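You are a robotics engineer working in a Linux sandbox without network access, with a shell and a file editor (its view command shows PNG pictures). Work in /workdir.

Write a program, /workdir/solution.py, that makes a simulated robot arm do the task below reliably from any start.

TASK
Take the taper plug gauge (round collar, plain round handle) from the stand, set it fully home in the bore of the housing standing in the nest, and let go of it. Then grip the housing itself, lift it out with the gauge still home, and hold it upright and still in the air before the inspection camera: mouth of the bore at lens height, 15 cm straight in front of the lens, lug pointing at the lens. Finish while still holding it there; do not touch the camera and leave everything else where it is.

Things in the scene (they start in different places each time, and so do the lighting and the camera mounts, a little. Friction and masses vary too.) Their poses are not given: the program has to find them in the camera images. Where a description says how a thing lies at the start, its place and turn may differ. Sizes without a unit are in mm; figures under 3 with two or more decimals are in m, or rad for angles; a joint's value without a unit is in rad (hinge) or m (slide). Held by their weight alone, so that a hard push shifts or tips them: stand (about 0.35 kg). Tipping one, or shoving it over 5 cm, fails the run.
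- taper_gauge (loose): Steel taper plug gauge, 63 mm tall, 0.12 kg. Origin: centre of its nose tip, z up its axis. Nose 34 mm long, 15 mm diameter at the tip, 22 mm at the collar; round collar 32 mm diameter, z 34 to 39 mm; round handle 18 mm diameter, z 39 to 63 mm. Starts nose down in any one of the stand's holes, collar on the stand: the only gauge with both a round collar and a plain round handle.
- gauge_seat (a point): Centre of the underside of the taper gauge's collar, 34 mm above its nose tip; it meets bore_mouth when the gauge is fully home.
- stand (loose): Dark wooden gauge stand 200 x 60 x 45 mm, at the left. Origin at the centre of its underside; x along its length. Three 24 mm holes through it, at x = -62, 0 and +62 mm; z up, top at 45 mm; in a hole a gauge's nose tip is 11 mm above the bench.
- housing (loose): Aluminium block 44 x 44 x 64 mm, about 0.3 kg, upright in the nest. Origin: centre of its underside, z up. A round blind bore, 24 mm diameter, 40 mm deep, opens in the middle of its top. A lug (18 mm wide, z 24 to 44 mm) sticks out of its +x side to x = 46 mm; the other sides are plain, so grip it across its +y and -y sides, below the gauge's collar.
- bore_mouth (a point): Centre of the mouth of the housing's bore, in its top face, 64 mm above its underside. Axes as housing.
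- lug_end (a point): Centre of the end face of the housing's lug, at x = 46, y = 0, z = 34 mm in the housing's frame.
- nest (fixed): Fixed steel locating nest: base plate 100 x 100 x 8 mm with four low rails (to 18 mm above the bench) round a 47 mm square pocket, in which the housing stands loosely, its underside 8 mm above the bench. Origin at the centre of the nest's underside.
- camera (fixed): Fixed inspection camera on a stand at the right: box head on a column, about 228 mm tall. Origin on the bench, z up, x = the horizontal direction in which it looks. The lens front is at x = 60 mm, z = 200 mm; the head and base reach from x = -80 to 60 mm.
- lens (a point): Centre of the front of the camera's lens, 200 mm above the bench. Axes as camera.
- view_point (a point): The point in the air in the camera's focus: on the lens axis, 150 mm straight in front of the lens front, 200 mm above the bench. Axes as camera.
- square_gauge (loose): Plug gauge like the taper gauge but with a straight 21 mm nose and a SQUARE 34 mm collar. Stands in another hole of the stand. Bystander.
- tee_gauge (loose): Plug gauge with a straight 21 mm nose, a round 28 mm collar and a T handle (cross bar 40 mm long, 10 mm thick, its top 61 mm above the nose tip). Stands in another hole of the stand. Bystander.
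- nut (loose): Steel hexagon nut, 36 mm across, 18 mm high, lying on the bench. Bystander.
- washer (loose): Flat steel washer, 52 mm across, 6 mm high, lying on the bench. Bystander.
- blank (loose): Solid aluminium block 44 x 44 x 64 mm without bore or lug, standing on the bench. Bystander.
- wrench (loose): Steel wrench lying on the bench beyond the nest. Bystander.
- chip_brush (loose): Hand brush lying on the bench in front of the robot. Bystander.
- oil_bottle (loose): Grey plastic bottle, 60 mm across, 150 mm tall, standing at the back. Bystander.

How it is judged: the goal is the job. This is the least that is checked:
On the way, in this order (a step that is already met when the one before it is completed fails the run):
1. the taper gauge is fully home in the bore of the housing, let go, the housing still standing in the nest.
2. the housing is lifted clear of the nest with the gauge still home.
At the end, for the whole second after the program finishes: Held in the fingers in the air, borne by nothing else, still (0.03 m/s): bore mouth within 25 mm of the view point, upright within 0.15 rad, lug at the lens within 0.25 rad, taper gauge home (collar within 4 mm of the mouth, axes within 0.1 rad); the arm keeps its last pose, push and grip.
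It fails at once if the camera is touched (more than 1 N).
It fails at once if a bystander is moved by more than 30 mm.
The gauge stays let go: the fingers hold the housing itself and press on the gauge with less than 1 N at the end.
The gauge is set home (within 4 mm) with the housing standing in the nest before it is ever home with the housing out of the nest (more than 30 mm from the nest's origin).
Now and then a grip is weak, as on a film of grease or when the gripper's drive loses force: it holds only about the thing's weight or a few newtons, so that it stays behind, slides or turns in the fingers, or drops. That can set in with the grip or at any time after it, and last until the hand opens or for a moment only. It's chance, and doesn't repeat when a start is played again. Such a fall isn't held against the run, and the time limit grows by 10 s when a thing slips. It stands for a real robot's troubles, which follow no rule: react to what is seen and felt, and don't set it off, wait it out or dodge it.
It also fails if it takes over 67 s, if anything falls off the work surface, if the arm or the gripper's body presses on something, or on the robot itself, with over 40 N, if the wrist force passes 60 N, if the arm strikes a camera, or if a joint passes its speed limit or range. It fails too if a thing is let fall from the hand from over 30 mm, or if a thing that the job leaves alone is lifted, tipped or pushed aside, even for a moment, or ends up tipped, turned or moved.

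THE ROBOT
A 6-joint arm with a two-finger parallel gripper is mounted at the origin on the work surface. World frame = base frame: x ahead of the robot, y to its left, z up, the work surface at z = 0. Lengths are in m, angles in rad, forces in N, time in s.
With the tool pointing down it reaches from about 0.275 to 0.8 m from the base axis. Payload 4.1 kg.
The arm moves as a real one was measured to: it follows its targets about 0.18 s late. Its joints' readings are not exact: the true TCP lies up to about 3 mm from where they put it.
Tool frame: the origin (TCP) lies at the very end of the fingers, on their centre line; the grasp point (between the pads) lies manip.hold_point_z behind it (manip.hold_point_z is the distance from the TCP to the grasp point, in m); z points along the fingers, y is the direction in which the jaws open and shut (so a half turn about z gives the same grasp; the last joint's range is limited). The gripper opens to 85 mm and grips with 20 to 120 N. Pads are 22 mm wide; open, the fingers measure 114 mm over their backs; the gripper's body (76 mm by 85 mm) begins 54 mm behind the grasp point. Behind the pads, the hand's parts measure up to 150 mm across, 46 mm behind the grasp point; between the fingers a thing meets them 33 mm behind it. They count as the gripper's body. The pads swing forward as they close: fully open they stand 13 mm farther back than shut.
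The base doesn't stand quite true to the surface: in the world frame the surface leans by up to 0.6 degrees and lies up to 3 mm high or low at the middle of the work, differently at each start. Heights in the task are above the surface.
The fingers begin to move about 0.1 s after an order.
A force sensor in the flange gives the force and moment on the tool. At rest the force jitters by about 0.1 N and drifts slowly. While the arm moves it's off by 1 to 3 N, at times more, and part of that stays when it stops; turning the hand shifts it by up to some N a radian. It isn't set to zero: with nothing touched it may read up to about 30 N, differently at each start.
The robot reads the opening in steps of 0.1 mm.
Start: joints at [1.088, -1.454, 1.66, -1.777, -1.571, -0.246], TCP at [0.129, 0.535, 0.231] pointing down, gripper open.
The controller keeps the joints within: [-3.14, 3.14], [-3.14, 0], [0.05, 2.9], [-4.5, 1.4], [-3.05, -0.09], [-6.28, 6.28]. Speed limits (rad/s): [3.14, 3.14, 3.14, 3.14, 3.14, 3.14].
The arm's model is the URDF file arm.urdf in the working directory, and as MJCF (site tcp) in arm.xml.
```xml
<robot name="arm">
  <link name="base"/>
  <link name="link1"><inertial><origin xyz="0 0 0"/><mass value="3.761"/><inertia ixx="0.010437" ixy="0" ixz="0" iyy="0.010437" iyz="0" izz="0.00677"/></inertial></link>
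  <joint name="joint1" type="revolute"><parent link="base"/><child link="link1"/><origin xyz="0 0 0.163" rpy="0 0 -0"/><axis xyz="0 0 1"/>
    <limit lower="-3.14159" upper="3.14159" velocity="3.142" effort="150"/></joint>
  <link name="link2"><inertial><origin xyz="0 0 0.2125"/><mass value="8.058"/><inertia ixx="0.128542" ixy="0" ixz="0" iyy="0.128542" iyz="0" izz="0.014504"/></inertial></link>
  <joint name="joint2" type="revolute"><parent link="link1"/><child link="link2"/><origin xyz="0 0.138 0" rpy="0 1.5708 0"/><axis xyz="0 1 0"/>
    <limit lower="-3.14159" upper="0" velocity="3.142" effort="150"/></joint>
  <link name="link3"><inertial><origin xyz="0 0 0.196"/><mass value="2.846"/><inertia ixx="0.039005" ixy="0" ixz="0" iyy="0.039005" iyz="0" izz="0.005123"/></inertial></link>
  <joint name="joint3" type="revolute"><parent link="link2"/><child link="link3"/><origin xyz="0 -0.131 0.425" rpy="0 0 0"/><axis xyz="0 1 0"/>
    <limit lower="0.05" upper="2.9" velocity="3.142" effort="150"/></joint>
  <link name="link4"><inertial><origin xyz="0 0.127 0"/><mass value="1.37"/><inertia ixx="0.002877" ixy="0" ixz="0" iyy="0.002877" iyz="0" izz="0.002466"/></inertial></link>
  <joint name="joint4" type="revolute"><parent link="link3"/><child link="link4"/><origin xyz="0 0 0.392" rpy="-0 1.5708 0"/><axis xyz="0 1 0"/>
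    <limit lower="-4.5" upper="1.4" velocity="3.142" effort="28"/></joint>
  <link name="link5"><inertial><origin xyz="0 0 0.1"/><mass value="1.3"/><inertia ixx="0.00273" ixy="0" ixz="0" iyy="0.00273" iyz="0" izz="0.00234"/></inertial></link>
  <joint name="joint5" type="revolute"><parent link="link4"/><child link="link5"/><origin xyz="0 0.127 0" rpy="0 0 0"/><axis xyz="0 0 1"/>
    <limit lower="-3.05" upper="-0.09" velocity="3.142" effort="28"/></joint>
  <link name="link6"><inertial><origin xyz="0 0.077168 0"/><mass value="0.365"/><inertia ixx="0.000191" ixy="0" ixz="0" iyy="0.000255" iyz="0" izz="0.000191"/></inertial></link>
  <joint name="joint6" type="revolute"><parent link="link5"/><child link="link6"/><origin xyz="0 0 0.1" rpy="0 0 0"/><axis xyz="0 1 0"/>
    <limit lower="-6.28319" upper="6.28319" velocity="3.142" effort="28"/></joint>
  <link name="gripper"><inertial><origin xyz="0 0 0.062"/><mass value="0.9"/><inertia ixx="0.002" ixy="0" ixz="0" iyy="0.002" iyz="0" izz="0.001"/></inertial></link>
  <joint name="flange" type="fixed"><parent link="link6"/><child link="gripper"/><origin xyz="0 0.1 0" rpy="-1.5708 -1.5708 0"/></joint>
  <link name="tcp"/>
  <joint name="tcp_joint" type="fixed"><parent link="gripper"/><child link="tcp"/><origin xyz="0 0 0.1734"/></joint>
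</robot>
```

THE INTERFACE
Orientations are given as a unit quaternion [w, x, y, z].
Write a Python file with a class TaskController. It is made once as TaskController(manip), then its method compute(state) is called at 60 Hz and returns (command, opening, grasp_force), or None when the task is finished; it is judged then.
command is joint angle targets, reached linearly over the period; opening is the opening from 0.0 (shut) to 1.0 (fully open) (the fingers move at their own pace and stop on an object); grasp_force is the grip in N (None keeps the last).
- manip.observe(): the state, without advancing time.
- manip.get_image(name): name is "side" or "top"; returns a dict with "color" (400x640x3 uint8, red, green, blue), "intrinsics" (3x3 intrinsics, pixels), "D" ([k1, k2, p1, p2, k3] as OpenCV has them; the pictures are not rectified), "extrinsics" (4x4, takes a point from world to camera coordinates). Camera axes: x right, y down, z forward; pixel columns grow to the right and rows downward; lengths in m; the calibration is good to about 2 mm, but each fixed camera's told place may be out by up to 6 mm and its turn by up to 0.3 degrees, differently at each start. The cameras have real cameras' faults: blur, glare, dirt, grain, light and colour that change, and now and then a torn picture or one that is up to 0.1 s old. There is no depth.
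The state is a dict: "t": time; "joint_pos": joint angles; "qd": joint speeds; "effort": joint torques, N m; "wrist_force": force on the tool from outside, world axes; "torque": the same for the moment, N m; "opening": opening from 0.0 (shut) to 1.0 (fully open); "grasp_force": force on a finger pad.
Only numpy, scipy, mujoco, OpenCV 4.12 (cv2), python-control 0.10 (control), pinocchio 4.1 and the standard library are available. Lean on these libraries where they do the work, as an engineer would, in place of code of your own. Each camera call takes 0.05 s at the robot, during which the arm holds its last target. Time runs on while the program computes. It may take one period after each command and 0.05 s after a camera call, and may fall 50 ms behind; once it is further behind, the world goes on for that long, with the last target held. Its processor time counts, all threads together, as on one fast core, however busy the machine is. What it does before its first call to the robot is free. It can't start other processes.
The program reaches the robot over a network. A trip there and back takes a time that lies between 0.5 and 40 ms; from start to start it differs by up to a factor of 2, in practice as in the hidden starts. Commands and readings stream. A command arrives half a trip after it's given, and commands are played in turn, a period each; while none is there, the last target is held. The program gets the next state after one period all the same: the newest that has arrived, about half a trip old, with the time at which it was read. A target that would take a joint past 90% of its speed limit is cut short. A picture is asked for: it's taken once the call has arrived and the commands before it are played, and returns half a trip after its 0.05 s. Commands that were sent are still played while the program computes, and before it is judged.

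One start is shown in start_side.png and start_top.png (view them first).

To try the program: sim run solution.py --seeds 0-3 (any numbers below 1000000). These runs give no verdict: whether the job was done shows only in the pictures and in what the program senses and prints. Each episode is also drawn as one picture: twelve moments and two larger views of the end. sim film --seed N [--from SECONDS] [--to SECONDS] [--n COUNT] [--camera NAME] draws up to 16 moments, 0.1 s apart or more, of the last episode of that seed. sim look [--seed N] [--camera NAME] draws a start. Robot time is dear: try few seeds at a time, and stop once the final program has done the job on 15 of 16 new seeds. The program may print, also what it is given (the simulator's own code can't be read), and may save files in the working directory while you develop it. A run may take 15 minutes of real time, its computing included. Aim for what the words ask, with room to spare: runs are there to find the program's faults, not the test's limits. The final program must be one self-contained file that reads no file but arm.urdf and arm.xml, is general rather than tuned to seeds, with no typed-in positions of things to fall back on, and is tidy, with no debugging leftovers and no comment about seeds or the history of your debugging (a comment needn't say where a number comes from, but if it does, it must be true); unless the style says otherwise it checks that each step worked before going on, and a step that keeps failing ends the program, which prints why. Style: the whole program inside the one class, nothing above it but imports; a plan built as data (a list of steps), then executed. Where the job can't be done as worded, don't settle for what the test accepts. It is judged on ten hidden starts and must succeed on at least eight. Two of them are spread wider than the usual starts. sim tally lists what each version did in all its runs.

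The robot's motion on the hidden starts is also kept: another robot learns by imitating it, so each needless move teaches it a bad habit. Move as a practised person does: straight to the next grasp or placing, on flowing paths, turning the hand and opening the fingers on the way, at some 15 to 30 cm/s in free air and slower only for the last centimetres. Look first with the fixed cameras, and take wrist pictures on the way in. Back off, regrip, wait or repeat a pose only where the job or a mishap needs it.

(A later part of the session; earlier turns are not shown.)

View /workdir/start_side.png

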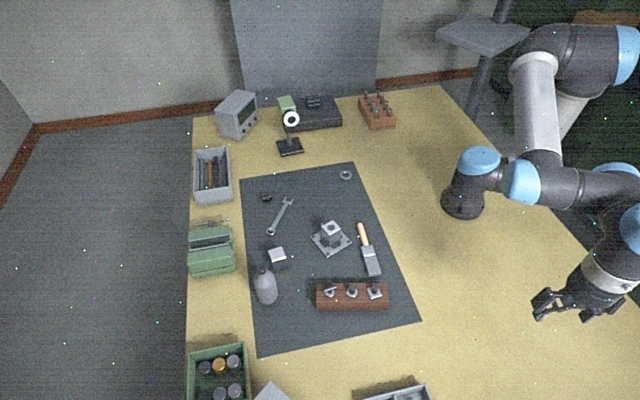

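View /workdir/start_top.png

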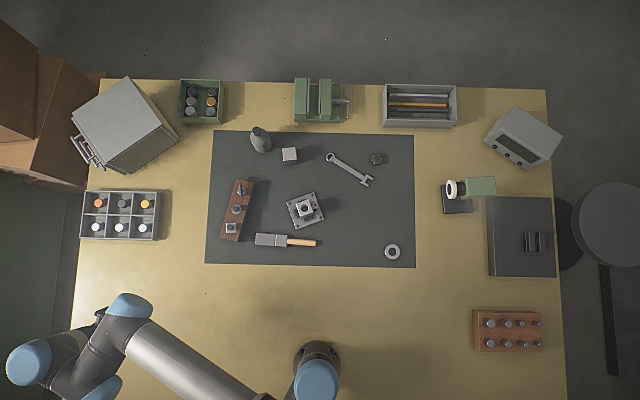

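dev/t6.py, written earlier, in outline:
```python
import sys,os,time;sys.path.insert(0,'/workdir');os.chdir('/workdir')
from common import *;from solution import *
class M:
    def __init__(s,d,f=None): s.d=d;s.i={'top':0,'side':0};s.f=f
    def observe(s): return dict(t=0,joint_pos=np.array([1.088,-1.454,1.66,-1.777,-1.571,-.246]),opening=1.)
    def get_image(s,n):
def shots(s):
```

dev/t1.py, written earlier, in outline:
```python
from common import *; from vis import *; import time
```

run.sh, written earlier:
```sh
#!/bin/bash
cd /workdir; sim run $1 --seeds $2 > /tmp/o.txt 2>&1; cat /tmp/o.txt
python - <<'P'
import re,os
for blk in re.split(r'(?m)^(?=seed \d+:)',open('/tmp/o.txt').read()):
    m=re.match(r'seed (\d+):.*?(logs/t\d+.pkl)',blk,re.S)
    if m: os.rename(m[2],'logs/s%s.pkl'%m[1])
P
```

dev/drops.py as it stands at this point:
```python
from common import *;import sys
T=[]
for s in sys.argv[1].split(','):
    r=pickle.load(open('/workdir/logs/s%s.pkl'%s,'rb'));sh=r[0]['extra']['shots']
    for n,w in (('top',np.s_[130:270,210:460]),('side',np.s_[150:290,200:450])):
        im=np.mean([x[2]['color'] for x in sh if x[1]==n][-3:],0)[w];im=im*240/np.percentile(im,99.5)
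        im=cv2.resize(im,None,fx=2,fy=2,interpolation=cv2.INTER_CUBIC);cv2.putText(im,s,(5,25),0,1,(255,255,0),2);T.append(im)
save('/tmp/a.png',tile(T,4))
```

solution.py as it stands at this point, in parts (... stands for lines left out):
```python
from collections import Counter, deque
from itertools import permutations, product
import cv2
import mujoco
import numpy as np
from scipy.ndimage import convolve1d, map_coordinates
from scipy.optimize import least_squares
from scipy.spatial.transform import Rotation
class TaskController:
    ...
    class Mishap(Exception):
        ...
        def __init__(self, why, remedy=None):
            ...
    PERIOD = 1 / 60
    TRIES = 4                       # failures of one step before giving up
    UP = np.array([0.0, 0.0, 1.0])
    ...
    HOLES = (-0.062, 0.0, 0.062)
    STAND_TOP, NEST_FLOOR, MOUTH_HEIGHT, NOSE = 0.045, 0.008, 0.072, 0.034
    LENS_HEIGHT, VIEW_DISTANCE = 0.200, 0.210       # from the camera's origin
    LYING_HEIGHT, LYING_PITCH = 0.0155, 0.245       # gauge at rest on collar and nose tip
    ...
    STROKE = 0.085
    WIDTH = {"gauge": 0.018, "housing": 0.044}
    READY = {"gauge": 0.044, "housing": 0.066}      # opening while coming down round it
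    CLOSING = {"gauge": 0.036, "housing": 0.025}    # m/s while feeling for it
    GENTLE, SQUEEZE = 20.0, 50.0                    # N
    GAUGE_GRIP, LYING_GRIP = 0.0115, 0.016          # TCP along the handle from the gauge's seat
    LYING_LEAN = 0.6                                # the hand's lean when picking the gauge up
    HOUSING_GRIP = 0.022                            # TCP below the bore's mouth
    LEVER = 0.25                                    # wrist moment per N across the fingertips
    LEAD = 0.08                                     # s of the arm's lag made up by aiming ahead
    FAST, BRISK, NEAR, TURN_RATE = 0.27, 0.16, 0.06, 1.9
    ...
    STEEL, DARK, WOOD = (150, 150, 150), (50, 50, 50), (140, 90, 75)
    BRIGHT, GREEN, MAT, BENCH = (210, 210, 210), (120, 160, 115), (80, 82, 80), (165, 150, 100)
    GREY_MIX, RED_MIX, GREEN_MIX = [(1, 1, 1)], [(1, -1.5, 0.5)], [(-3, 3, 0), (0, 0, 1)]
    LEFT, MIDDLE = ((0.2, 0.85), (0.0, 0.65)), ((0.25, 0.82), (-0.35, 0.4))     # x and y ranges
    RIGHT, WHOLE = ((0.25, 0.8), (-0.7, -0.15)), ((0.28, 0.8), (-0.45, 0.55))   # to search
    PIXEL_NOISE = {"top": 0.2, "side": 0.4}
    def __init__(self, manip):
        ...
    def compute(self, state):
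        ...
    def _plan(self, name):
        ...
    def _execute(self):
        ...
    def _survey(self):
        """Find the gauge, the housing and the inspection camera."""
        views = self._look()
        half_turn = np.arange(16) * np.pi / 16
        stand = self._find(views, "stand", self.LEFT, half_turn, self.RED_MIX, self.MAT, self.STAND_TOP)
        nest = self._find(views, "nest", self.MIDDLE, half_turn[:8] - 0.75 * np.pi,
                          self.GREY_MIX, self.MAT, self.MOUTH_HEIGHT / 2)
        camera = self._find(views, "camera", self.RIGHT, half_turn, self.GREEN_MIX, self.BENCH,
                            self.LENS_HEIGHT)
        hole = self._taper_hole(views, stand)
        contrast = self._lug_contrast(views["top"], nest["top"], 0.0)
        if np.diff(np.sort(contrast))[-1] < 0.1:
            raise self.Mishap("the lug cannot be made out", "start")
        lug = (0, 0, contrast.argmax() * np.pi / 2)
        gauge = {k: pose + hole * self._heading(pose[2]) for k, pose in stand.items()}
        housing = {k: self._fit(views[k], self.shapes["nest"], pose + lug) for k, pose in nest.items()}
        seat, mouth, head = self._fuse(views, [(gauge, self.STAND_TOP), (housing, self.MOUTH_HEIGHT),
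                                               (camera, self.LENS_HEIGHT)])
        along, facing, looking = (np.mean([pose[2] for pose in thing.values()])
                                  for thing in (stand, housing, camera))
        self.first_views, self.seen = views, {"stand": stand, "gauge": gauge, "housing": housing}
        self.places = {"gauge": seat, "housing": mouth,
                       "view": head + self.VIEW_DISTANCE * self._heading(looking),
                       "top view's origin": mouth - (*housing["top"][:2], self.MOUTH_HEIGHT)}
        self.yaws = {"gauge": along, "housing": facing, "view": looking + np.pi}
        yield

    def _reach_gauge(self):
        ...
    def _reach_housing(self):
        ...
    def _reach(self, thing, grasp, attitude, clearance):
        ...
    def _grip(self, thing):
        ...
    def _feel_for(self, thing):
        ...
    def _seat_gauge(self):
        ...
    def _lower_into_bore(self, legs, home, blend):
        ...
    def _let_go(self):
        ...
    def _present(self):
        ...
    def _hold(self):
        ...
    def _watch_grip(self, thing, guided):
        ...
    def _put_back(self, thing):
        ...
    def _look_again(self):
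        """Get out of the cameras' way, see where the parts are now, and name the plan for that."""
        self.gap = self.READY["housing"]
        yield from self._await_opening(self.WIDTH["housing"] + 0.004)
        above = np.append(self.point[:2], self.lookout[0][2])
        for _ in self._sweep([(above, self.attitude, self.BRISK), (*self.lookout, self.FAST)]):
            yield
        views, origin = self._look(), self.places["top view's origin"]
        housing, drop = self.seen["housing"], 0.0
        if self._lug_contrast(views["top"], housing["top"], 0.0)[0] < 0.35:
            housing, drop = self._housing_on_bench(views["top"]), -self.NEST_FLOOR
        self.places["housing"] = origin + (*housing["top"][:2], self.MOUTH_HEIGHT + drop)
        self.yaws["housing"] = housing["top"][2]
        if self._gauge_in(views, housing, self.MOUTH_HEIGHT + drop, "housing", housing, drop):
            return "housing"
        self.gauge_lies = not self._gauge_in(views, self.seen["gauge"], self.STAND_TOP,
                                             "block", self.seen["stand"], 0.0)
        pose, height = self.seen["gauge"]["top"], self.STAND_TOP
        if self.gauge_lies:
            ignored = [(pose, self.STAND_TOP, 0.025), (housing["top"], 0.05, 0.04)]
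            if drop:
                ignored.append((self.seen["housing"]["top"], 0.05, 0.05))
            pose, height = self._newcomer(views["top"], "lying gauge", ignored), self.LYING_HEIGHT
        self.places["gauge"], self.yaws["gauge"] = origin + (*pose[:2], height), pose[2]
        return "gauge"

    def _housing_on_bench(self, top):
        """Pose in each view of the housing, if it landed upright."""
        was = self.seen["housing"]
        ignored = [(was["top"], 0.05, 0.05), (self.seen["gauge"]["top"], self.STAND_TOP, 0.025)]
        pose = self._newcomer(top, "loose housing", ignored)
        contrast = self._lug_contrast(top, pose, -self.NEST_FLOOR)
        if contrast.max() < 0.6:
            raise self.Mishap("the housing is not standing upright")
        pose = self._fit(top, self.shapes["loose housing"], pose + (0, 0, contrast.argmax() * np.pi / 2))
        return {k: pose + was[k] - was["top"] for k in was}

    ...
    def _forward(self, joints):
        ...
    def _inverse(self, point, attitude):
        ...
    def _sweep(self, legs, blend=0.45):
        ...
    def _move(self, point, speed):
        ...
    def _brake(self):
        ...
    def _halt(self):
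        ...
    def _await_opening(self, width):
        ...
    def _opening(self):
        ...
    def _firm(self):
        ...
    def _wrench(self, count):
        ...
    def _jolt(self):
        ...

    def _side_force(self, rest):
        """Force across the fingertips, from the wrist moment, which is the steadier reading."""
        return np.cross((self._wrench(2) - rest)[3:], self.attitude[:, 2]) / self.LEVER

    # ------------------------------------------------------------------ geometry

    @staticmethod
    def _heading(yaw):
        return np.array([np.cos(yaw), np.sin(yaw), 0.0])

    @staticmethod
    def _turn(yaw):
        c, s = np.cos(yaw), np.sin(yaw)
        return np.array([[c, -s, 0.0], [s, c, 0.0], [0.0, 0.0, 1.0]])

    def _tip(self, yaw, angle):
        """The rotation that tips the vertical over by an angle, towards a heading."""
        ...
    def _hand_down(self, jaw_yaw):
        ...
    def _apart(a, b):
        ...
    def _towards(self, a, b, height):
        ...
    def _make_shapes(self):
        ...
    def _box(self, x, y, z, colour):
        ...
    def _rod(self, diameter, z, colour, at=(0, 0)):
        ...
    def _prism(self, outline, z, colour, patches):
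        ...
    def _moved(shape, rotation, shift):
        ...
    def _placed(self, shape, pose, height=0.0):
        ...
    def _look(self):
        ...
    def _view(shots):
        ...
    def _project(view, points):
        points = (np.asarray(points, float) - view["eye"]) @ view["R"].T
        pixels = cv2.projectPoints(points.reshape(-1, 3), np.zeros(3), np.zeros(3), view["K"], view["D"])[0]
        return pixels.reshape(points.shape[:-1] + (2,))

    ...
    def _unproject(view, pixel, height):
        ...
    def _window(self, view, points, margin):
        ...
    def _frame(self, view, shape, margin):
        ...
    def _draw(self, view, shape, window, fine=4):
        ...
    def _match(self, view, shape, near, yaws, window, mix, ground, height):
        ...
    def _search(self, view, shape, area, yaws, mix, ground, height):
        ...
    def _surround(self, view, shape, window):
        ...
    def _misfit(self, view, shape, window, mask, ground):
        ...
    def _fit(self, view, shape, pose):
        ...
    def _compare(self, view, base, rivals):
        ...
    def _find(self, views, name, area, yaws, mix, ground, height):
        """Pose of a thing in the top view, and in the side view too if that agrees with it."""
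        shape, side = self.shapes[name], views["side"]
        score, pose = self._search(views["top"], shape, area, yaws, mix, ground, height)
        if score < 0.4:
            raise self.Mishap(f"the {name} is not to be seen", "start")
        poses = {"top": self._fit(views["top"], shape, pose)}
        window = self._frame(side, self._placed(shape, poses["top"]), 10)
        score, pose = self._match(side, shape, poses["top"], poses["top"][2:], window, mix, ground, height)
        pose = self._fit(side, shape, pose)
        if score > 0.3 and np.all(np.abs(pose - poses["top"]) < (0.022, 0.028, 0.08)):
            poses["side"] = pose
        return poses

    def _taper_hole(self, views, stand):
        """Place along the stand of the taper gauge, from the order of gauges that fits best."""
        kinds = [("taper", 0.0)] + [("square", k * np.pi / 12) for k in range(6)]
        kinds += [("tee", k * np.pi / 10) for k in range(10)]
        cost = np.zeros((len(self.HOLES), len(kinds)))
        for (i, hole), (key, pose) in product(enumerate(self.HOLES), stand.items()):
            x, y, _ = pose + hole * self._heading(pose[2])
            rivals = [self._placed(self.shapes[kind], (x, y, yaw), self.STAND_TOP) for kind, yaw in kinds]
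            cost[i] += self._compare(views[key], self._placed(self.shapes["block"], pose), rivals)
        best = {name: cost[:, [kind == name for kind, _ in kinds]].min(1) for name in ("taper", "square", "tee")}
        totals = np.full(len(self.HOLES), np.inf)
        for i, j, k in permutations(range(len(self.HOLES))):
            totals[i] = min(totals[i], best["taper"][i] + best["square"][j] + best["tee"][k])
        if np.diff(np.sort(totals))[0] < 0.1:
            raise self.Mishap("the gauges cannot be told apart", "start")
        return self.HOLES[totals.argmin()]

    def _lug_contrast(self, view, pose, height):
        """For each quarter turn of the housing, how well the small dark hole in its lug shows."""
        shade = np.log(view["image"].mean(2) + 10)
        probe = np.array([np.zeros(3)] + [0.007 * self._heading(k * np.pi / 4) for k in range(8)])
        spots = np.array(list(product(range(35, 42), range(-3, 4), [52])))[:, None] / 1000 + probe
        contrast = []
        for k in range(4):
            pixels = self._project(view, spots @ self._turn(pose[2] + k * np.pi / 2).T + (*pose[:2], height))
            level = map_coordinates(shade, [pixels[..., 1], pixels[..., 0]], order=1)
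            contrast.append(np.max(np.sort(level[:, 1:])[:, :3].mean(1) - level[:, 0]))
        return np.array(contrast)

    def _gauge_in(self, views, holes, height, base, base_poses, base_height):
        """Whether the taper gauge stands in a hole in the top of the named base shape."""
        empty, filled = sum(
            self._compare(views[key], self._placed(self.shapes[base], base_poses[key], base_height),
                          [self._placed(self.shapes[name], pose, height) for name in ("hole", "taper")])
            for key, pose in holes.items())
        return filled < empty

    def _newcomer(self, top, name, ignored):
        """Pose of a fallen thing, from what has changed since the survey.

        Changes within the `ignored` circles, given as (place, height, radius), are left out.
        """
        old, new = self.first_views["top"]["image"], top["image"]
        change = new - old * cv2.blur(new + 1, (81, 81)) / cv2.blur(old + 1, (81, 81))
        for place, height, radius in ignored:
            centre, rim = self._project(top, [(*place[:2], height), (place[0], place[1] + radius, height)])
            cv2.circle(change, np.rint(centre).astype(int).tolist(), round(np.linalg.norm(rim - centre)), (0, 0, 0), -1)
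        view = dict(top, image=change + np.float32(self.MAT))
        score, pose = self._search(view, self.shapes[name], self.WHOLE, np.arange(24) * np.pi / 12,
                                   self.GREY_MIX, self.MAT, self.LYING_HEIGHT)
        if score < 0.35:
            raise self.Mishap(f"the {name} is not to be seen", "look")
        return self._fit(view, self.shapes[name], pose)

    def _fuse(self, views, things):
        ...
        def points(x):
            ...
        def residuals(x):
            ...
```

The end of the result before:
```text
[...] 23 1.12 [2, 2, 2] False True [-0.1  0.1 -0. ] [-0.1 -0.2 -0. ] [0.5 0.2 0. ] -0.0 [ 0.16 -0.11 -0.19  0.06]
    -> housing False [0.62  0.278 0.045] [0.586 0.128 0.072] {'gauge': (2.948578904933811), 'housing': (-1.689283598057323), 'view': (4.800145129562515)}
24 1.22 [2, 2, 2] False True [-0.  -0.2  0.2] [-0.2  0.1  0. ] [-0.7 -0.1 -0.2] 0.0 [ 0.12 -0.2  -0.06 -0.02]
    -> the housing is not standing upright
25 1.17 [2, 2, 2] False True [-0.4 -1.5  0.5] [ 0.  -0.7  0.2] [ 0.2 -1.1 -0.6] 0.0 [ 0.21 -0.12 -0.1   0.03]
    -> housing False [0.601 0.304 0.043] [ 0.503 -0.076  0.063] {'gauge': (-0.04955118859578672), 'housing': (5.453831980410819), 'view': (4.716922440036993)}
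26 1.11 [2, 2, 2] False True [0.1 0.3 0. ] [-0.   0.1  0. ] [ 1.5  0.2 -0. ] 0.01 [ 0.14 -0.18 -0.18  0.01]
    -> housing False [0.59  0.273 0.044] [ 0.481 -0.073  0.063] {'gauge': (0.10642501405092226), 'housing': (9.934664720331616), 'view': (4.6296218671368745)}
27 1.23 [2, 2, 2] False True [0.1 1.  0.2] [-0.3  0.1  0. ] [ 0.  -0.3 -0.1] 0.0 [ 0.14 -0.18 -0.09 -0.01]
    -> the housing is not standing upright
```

```bash
cd /workdir; python - <<'E'
s=open('solution.py').read()
a=s.index('        points = (np.asarray(points, float) - view["eye"])');b=s.index('    @staticmethod\n    def _unproject')
s=s[:a]+'''        """Pixels of world points, through OpenCV's lens model."""
        p = (np.asarray(points, float) - view["eye"]) @ view["R"].T
        x, y = p[..., 0] / p[..., 2], p[..., 1] / p[..., 2]
        (k1, k2, p1, p2, k3), K, r2 = view["D"], view["K"], x * x + y * y
        gain = 1 + r2 * (k1 + r2 * (k2 + r2 * k3)) + 2 * (p1 * y + p2 * x)
        return np.stack([(x * gain + p2 * r2) * K[0, 0] + K[0, 2], (y * gain + p1 * r2) * K[1, 1] + K[1, 2]], -1)

'''+s[b:]
open('solution.py','w').write(s)
E
cd dev; cat > t7.py <<'E'
from t6 import *
from t1 import ov
class D(TaskController):
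    def _search(s,*a):
        r=super()._search(*a);print('  %.2f'%r[0],r[1].round(2),end='');return r
    def _newcomer(s,top,name,ign):
        p=super()._newcomer(top,name,ign);q=s._fit(top,s.shapes[name],p);print(p,q,s._lug_contrast(top,q,-.008).round(2))
        T.append(ov(top,s._placed(s.shapes[name],p),8,20));T.append(ov(top,s._placed(s.shapes[name],q),8,20));return p
T=[]
for s in (0,4,20,21):
    d=load(s) if s<20 else shots(s)[0]
    for f in (None,bad):
        try: list(D(M(d,f))._survey())
        except D.Mishap as e: print(e,end='')
        print()
for s in (21,22,24,25,26,27):
    C=D(M(shots(s)[0]));list(C._survey());print();C.manip=M(shots(s)[1])
    try: list(C._look_again())
    except D.Mishap as e: print(e)
save('/tmp/a.png',tile(T,6))
E
python t7.py
```

View /tmp/a.png

```text
  0.86 [0.48 0.29 2.85]  0.74 [ 0.49 -0.05 -2.16]  0.81 [ 0.48 -0.42  1.67]
  0.37 [0.48 0.29 2.85]the stand is not to be seen
  0.90 [0.57 0.34 2.95]  0.64 [ 0.57  0.01 -2.26]  0.81 [ 0.56 -0.41  1.57]
  0.57 [0.57 0.34 2.95]  0.71 [ 0.57  0.01 -2.26]  0.73 [ 0.56 -0.41  1.57]the lug cannot be made out
  0.85 [0.52 0.28 0.  ]  0.68 [ 0.5   0.04 -1.57]  0.78 [ 0.56 -0.48  1.77]
  0.34 [0.52 0.27 0.  ]the stand is not to be seen
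  0.91 [0.5  0.38 2.95]  0.69 [ 0.52 -0.04 -1.86]  0.88 [ 0.5  -0.37  1.57]
  0.57 [0.5  0.38 2.95]  0.77 [ 0.52 -0.04 -1.86]  0.81 [ 0.5  -0.37  1.57]the gauges cannot be told apart
  0.91 [0.5  0.38 2.95]  0.69 [ 0.52 -0.04 -1.86]  0.88 [ 0.5  -0.37  1.57]
  0.47 [0.52 0.04 4.19][0.52345753 0.04033383 4.18708319] [0.5237586  0.04076776 4.09722007] [ 0.02  0.01 -0.01 -0.  ]
  0.86 [0.56 0.27 0.  ]  0.75 [ 0.57  0.15 -1.08]  0.76 [ 0.53 -0.48  1.67]
  0.57 [0.63 0.04 0.52][0.6335979  0.03962287 0.49502228] [0.63304134 0.03821258 0.46089217] [-0.01  0.04 -0.48  0.01]
  0.90 [0.52 0.32 0.  ]  0.67 [ 0.54 -0.01 -0.88]  0.83 [ 0.57 -0.41  1.57]
  0.61 [ 0.64 -0.2   4.61][ 0.63707801 -0.19763526  4.64152115] [ 0.63757061 -0.19736677  4.67629796] [-0.04  0.54 -0.02  0.46]
the housing is not standing upright
  0.71 [ 0.54  0.31 -0.1 ]  0.64 [ 0.46  0.12 -2.06]  0.74 [ 0.57 -0.48  1.57]
  0.59 [ 0.51 -0.08  5.5 ][ 0.50259912 -0.0820199   5.4777041 ] [ 0.50068233 -0.07931593  5.45383198] [ 1.66  0.03  0.06 -0.02]
  0.88 [0.52 0.27 0.1 ]  0.71 [ 0.47  0.13 -2.36]  0.75 [ 0.56 -0.48  1.47]
  0.51 [ 0.47 -0.08  5.14][ 0.47456602 -0.07636897  5.15501569] [ 0.47457848 -0.07637371  5.16312295] [-0.1  -0.    0.01  0.54]
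  0.90 [ 0.56  0.33 -0.1 ]  0.70 [ 0.51 -0.04 -1.08]  0.82 [ 0.57 -0.44  1.77]
  0.51 [ 0.52 -0.11  2.19][ 0.52281986 -0.11310141  2.19834215] [ 0.51829224 -0.11622968  2.09833084] [-0.01  0.    0.    0.02]
the housing is not standing upright
```

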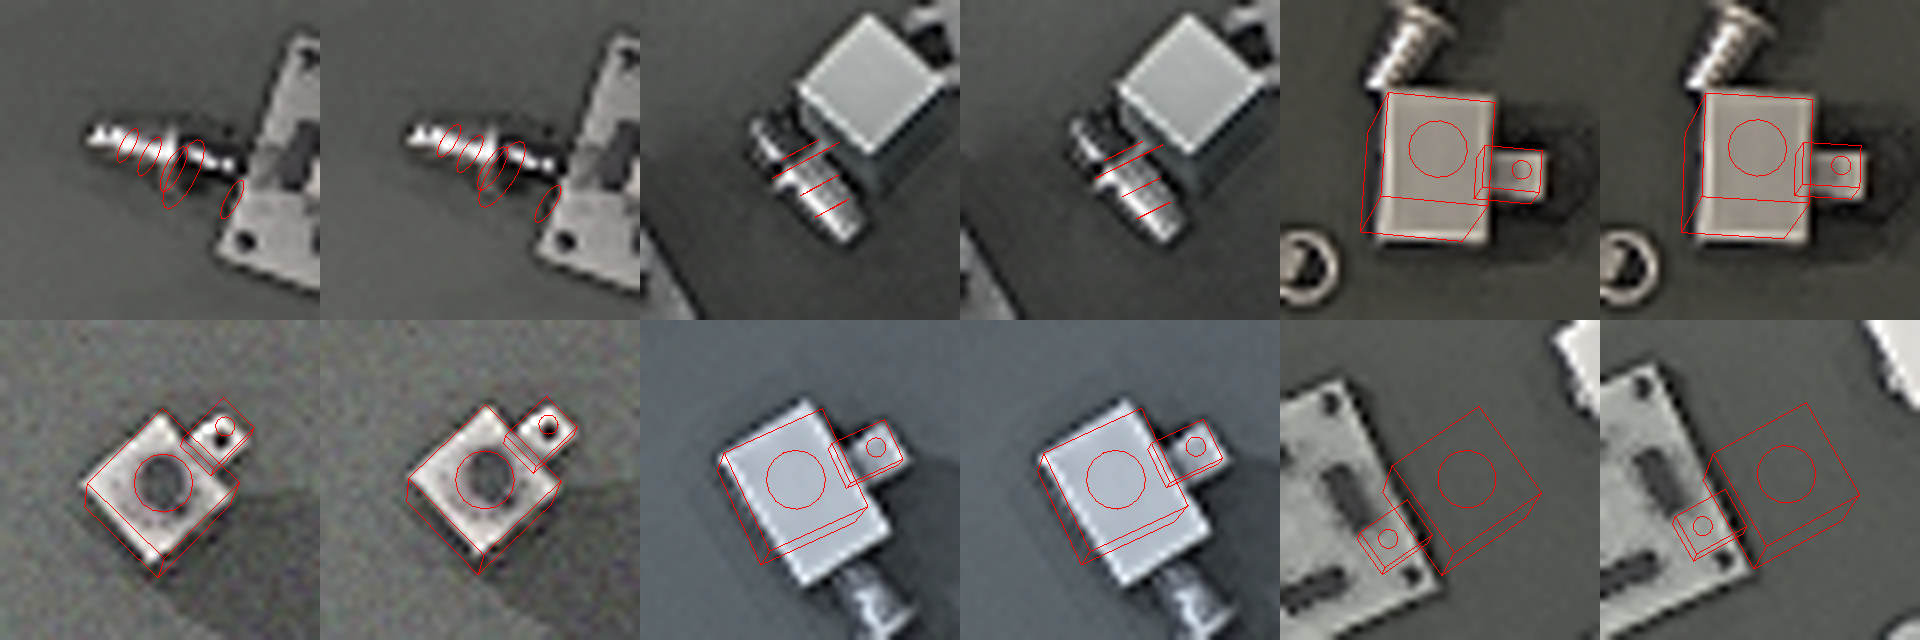

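```bash
cd /workdir; python - <<'E'
s=open('solution.py').read()
a=s.index('    def _lug_contrast');b=s.index('    def _gauge_in')
s=s[:a]+'''    def _spot_contrast(self, view, centres, radius):
        """How much darker than a ring round it the picture is, at the best of some points."""
        probe = np.array([np.zeros(3)] + [radius * self._heading(k * np.pi / 4) for k in range(8)])
        pixels = self._project(view, np.array(centres)[:, None] + probe)
        level = np.log(map_coordinates(view["image"].mean(2), [pixels[..., 1], pixels[..., 0]], order=1) + 10)
        return np.max(np.sort(level[:, 1:])[:, :3].mean(1) - level[:, 0])

    def _lug_contrast(self, view, pose, height):
        """For each quarter turn of the housing, how well the small dark hole in its lug shows."""
        spots = np.array(list(product(range(35, 42), range(-3, 4), [52]))) / 1000
        turns = (self._turn(pose[2] + k * np.pi / 2) for k in range(4))
        return np.array([self._spot_contrast(view, spots @ turn.T + (*pose[:2], height), 0.007) for turn in turns])

'''+s[b:]
s=s.replace('''        if contrast.max() < 0.6:
''','''        middle = [(*pose[:2], self.MOUTH_HEIGHT + rise) for rise in (-self.NEST_FLOOR, 0.01)]
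        if contrast.max() < 0.3 or self._spot_contrast(top, middle, 0.018) < 0.15:
''')
s=s.replace('''        if self._lug_contrast(views["top"], housing["top"], 0.0)[0] < 0.35:
''','''        before, now = (self._lug_contrast(v["top"], housing["top"], 0.0)[0] for v in (self.first_views, views))
        if now < 0.35 * before:
''')
s=s.replace("[-1] < 0.1:","[-1] < 0.05:").replace("[0] < 0.1:","[0] < 0.05:").replace("if score < 0.4:","if score < 0.25:")
s=s.replace('''        return self._fit(view, self.shapes[name], pose)
''','''        return self._fit(top, self.shapes[name], pose)
''')
open('solution.py','w').write(s)
E
cat > dev/inj.py <<'E'

_B2 = TaskController
class TaskController(_B2):
    t0=None;td=None
    def compute(s,state):
        kind=None
        if s.places:
            if not hasattr(s,'kind'):
                s.kind=min(CASES,key=lambda c:np.hypot(c[0]-s.places['housing'][0],c[1]-s.places['housing'][1]))[2:];print('inject',s.kind)
                if s.kind[0]=='rim': s.places['housing']=s.places['housing']+s.kind[2]
            kind,step,at=s.kind
            if kind!='rim' and s.step.startswith(step): s.t0=s.t0 or state['t']
        on=s.t0 and state['t']-s.t0>at
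        if on and kind=='weak' and not s.td:
            if s.gap>.01: s.td=1
            state=dict(state,grasp_force=min(state['grasp_force'],8.))
        out=super().compute(state)
        if out and on and kind=='drop' and state['t']-s.t0-at<.2: out=(out[0],(.021 if step=='set' else .047)/.085,out[2])
        return out
E
cat > dev/inj.sh <<'E'
cd /workdir; (cat solution.py dev/tail.py; echo "CASES=$2"; cat dev/inj.py) > dev/e.py; dev/run.sh dev/e.py $1 | grep -v -e drawn -e logs/ -e printed -e places | sed 's/(forces.*limit)//'
E
sed -i 's/if s.last.startswith(.grip.): print.*//; s/if s.last.startswith(.set.) and.*/if s.last.startswith(("set","grip")): print("  %.1f"%state["t"],s.last,(s.tcp*1e3).round(1),"open %.1f"%(s._opening()*1e3))/' dev/tail.py
(cd dev; python t6.py | grep -e '->' -e 'not' | cut -c1-90)
bash dev/inj.sh 0-7 "[(.4844,-.0486,'weak','set',.2),(.5105,-.0924,'weak','bring',.25),(.499,-.0704,'rim','',(.004,.005,0)),(.495,.078,'drop','set',1.0),(.5648,.0119,'drop','set',1.2),(.4954,.1075,'drop','bring',1.3),(.4205,-.0566,'drop','set',1.3),(.4576,-.0306,'drop','set',.9)]"
```

```text
21 4.01 [2, 2, 2] False True the gauges cannot be told apart
    -> gauge True [0.518 0.039 0.016] [ 0.512 -0.043  0.072] {'gauge': np.float64(4.130406
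    -> gauge True [0.633 0.041 0.015] [0.568 0.148 0.072] {'gauge': np.float64(0.483634212
    -> housing False [0.62  0.278 0.045] [0.586 0.128 0.072] {'gauge': np.float64(2.948578
    -> the housing is not standing upright
    -> housing False [0.601 0.304 0.043] [ 0.503 -0.076  0.063] {'gauge': np.float64(-0.04
    -> the housing is not standing upright
    -> the housing is not standing upright
seed 0: stopped at 15.68 s: the program stopped with an error, or used up its computing time (15.68 s, 0.21 s of it while the program computed)
  peaks : {'wrist_N': 12.41, 'joint_speed': 0.59}
    Traceback (most recent call last):
      File "/workdir/dev/e.py", line 804, in compute
        out=super().compute(state)
      File "/workdir/dev/e.py", line 782, in compute
        s._look(2)
        ~~~~~~~^^^
    TypeError: TaskController._look() takes 1 positional argument but 2 were given
    inject ('weak', 'set', 0.2)
      4.4 grip the gauge [472.1 284.6  58.9] open 15.9
    4.5 s, trying to set the gauge home: the grip went weak
      4.6 set the gauge home [471.8 284.5  60.2] open 17.0
      6.5 grip the gauge [472.1 284.6  58.9] open 15.9
      10.6 set the gauge home [484.9 -50.3  84.1] open 15.8
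      13.6 grip the housing [485.2 -50.4  50.6] open 42.8
    Done: the housing is held before the camera with the gauge home.
seed 1: stopped at 16.13 s: the program stopped with an error, or used up its computing time (16.13 s, 0.19 s of it while the program computed)
  peaks : {'wrist_N': 12.31, 'joint_speed': 0.6}
    Traceback (most recent call last):
      File "/workdir/dev/e.py", line 804, in compute
        out=super().compute(state)
      File "/workdir/dev/e.py", line 782, in compute
        s._look(2)
        ~~~~~~~^^^
    TypeError: TaskController._look() takes 1 positional argument but 2 were given
    inject ('weak', 'bring', 0.25)
      4.2 grip the gauge [469.8 292.9  57.7] open 15.6
      8.5 set the gauge home [511.7 -97.9  84.5] open 15.6
      11.7 grip the housing [513.9 -96.7  50.7] open 42.7
    12.0 s, trying to bring the housing before the camera: the grip went weak
      14.3 grip the housing [514.  -96.7  50.7] open 42.7
    Done: the housing is held before the camera with the gauge home.
seed 2: stopped at 14.67 s: the program stopped with an error, or used up its computing time (14.67 s, 0.19 s of it while the program computed)
  peaks : {'wrist_N': 23.04, 'joint_speed': 0.59}
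    Traceback (most recent call last):
      File "/workdir/dev/e.py", line 804, in compute
        out=super().compute(state)
      File "/workdir/dev/e.py", line 782, in compute
        s._look(2)
        ~~~~~~~^^^
    TypeError: TaskController._look() takes 1 positional argument but 2 were given
    inject ('rim', '', (0.004, 0.005, 0))
      4.3 grip the gauge [502.5 288.7  57.9] open 15.7
      9.7 set the gauge home [500.3 -74.7  82.5] open 15.7
      12.7 grip the housing [496.1 -67.4  49.7] open 42.7
    Done: the housing is held before the camera with the gauge home.
seed 3: stopped at 37.34 s: the program stopped with an error, or used up its computing time (37.34 s, 0.18 s of it while the program computed)
  peaks : {'wrist_N': 8.42, 'joint_speed': 0.59}
    Traceback (most recent call last):
      File "/workdir/dev/e.py", line 804, in compute
        out=super().compute(state)
      File "/workdir/dev/e.py", line 782, in compute
        s._look(2)
        ~~~~~~~^^^
    TypeError: TaskController._look() takes 1 positional argument but 2 were given
    inject ('drop', 'set', 1.0)
      4.7 grip the gauge [589.4 306.7  55.8] open 15.7
    6.1 s, trying to set the gauge home: the gauge slipped out
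      6.3 set the gauge home [521.5 142.  157.1] open 8.4
    16.3 s, trying to grip the gauge: the fingers closed to 0 mm
      16.3 grip the gauge [614.4 216.   19.1] open 0.0
      26.9 grip the gauge [527.2 153.7  18.9] open 15.2
      31.9 set the gauge home [494.9  79.   84.3] open 15.1
      34.8 grip the housing [496.1  78.6  49.7] open 42.7
    Done: the housing is held before the camera with the gauge home.
seed 4: stopped at 46.11 s: the program stopped with an error, or used up its computing time (46.11 s, 0.33 s of it while the program computed)
  peaks : {'wrist_N': 3.04, 'joint_speed': 0.23}
    Traceback (most recent call last):
      File "/workdir/dev/e.py", line 804, in compute
        out=super().compute(state)
      File "/workdir/dev/e.py", line 782, in compute
        s._look(2)
        ~~~~~~~^^^
    TypeError: TaskController._look() takes 1 positional argument but 2 were given
    inject ('drop', 'set', 1.2)
      4.4 grip the gauge [509.7 356.3  57.2] open 15.8
    6.0 s, trying to set the gauge home: the gauge slipped out
      6.2 set the gauge home [546.4 130.4 157.3] open 8.4
    15.8 s, trying to grip the gauge: the fingers closed to 0 mm
      15.8 grip the gauge [472.9 271.   19.2] open 0.0
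    25.9 s, trying to grip the gauge: the fingers closed to 0 mm
      25.9 grip the gauge [472.3 271.2  19.2] open 0.0
    36.0 s, trying to grip the gauge: the fingers closed to 0 mm
      36.0 grip the gauge [473.5 270.8  19.2] open 0.0
    46.1 s, trying to grip the gauge: the fingers closed to 0 mm
    Giving up: could not grip the gauge, because the fingers closed to 0 mm.
      46.1 grip the gauge [473.6 270.7  19.2] open 0.0
seed 5: stopped at 17.15 s: the program stopped with an error, or used up its computing time (17.15 s, 0.18 s of it while the program computed)
  peaks : {'wrist_N': 11.56, 'joint_speed': 0.59}
    Traceback (most recent call last):
      File "/workdir/dev/e.py", line 804, in compute
        out=super().compute(state)
      File "/workdir/dev/e.py", line 782, in compute
        s._look(2)
        ~~~~~~~^^^
    TypeError: TaskController._look() takes 1 positional argument but 2 were given
    inject ('drop', 'bring', 1.3)
      4.5 grip the gauge [548.3 297.6  57.8] open 15.7
      8.1 set the gauge home [495.3 107.3  83.3] open 15.7
      11.1 grip the housing [497.6 107.9  50.5] open 42.7
    12.8 s, trying to bring the housing before the camera: the housing slipped out
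    16.8 s, trying to find the parts again: the housing is not standing upright
    Giving up: could not find the parts again, because the housing is not standing upright.
seed 6: stopped at 25.77 s: the program stopped with an error, or used up its computing time (25.77 s, 0.27 s of it while the program computed)
  peaks : {'wrist_N': 10.07, 'joint_speed': 0.6}
    Traceback (most recent call last):
      File "/workdir/dev/e.py", line 804, in compute
        out=super().compute(state)
      File "/workdir/dev/e.py", line 782, in compute
        s._look(2)
        ~~~~~~~^^^
    TypeError: TaskController._look() takes 1 positional argument but 2 were given
    inject ('drop', 'set', 1.3)
      4.5 grip the gauge [532.8 270.9  55.3] open 16.0
    6.3 s, trying to set the gauge home: the gauge slipped out
      6.4 set the gauge home [449.5  26.3 157.5] open 8.4
      16.2 grip the gauge [446.6  19.8  19.3] open 15.4
      20.5 set the gauge home [420.8 -58.7  92.5] open 15.4
      23.4 grip the housing [421.9 -56.7  50.1] open 42.9
    Done: the housing is held before the camera with the gauge home.
seed 7: stopped at 26.70 s: the program stopped with an error, or used up its computing time (26.7 s, 0.2 s of it while the program computed)
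  peaks : {'wrist_N': 11.82, 'joint_speed': 0.59}
    Traceback (most recent call last):
      File "/workdir/dev/e.py", line 804, in compute
        out=super().compute(state)
      File "/workdir/dev/e.py", line 782, in compute
        s._look(2)
        ~~~~~~~^^^
    TypeError: TaskController._look() takes 1 positional argument but 2 were given
    inject ('drop', 'set', 0.9)
      4.4 grip the gauge [522.1 357.4  57.2] open 16.0
    5.7 s, trying to set the gauge home: the gauge slipped out
      5.9 set the gauge home [497.5 207.  157.4] open 8.4
      15.0 grip the gauge [509.5 201.8  19.2] open 15.7
      22.3 set the gauge home [453.6 -32.8  89.5] open 15.7
      25.0 grip the housing [458.  -29.9  50. ] open 42.8
    Done: the housing is held before the camera with the gauge home.
8 run
```

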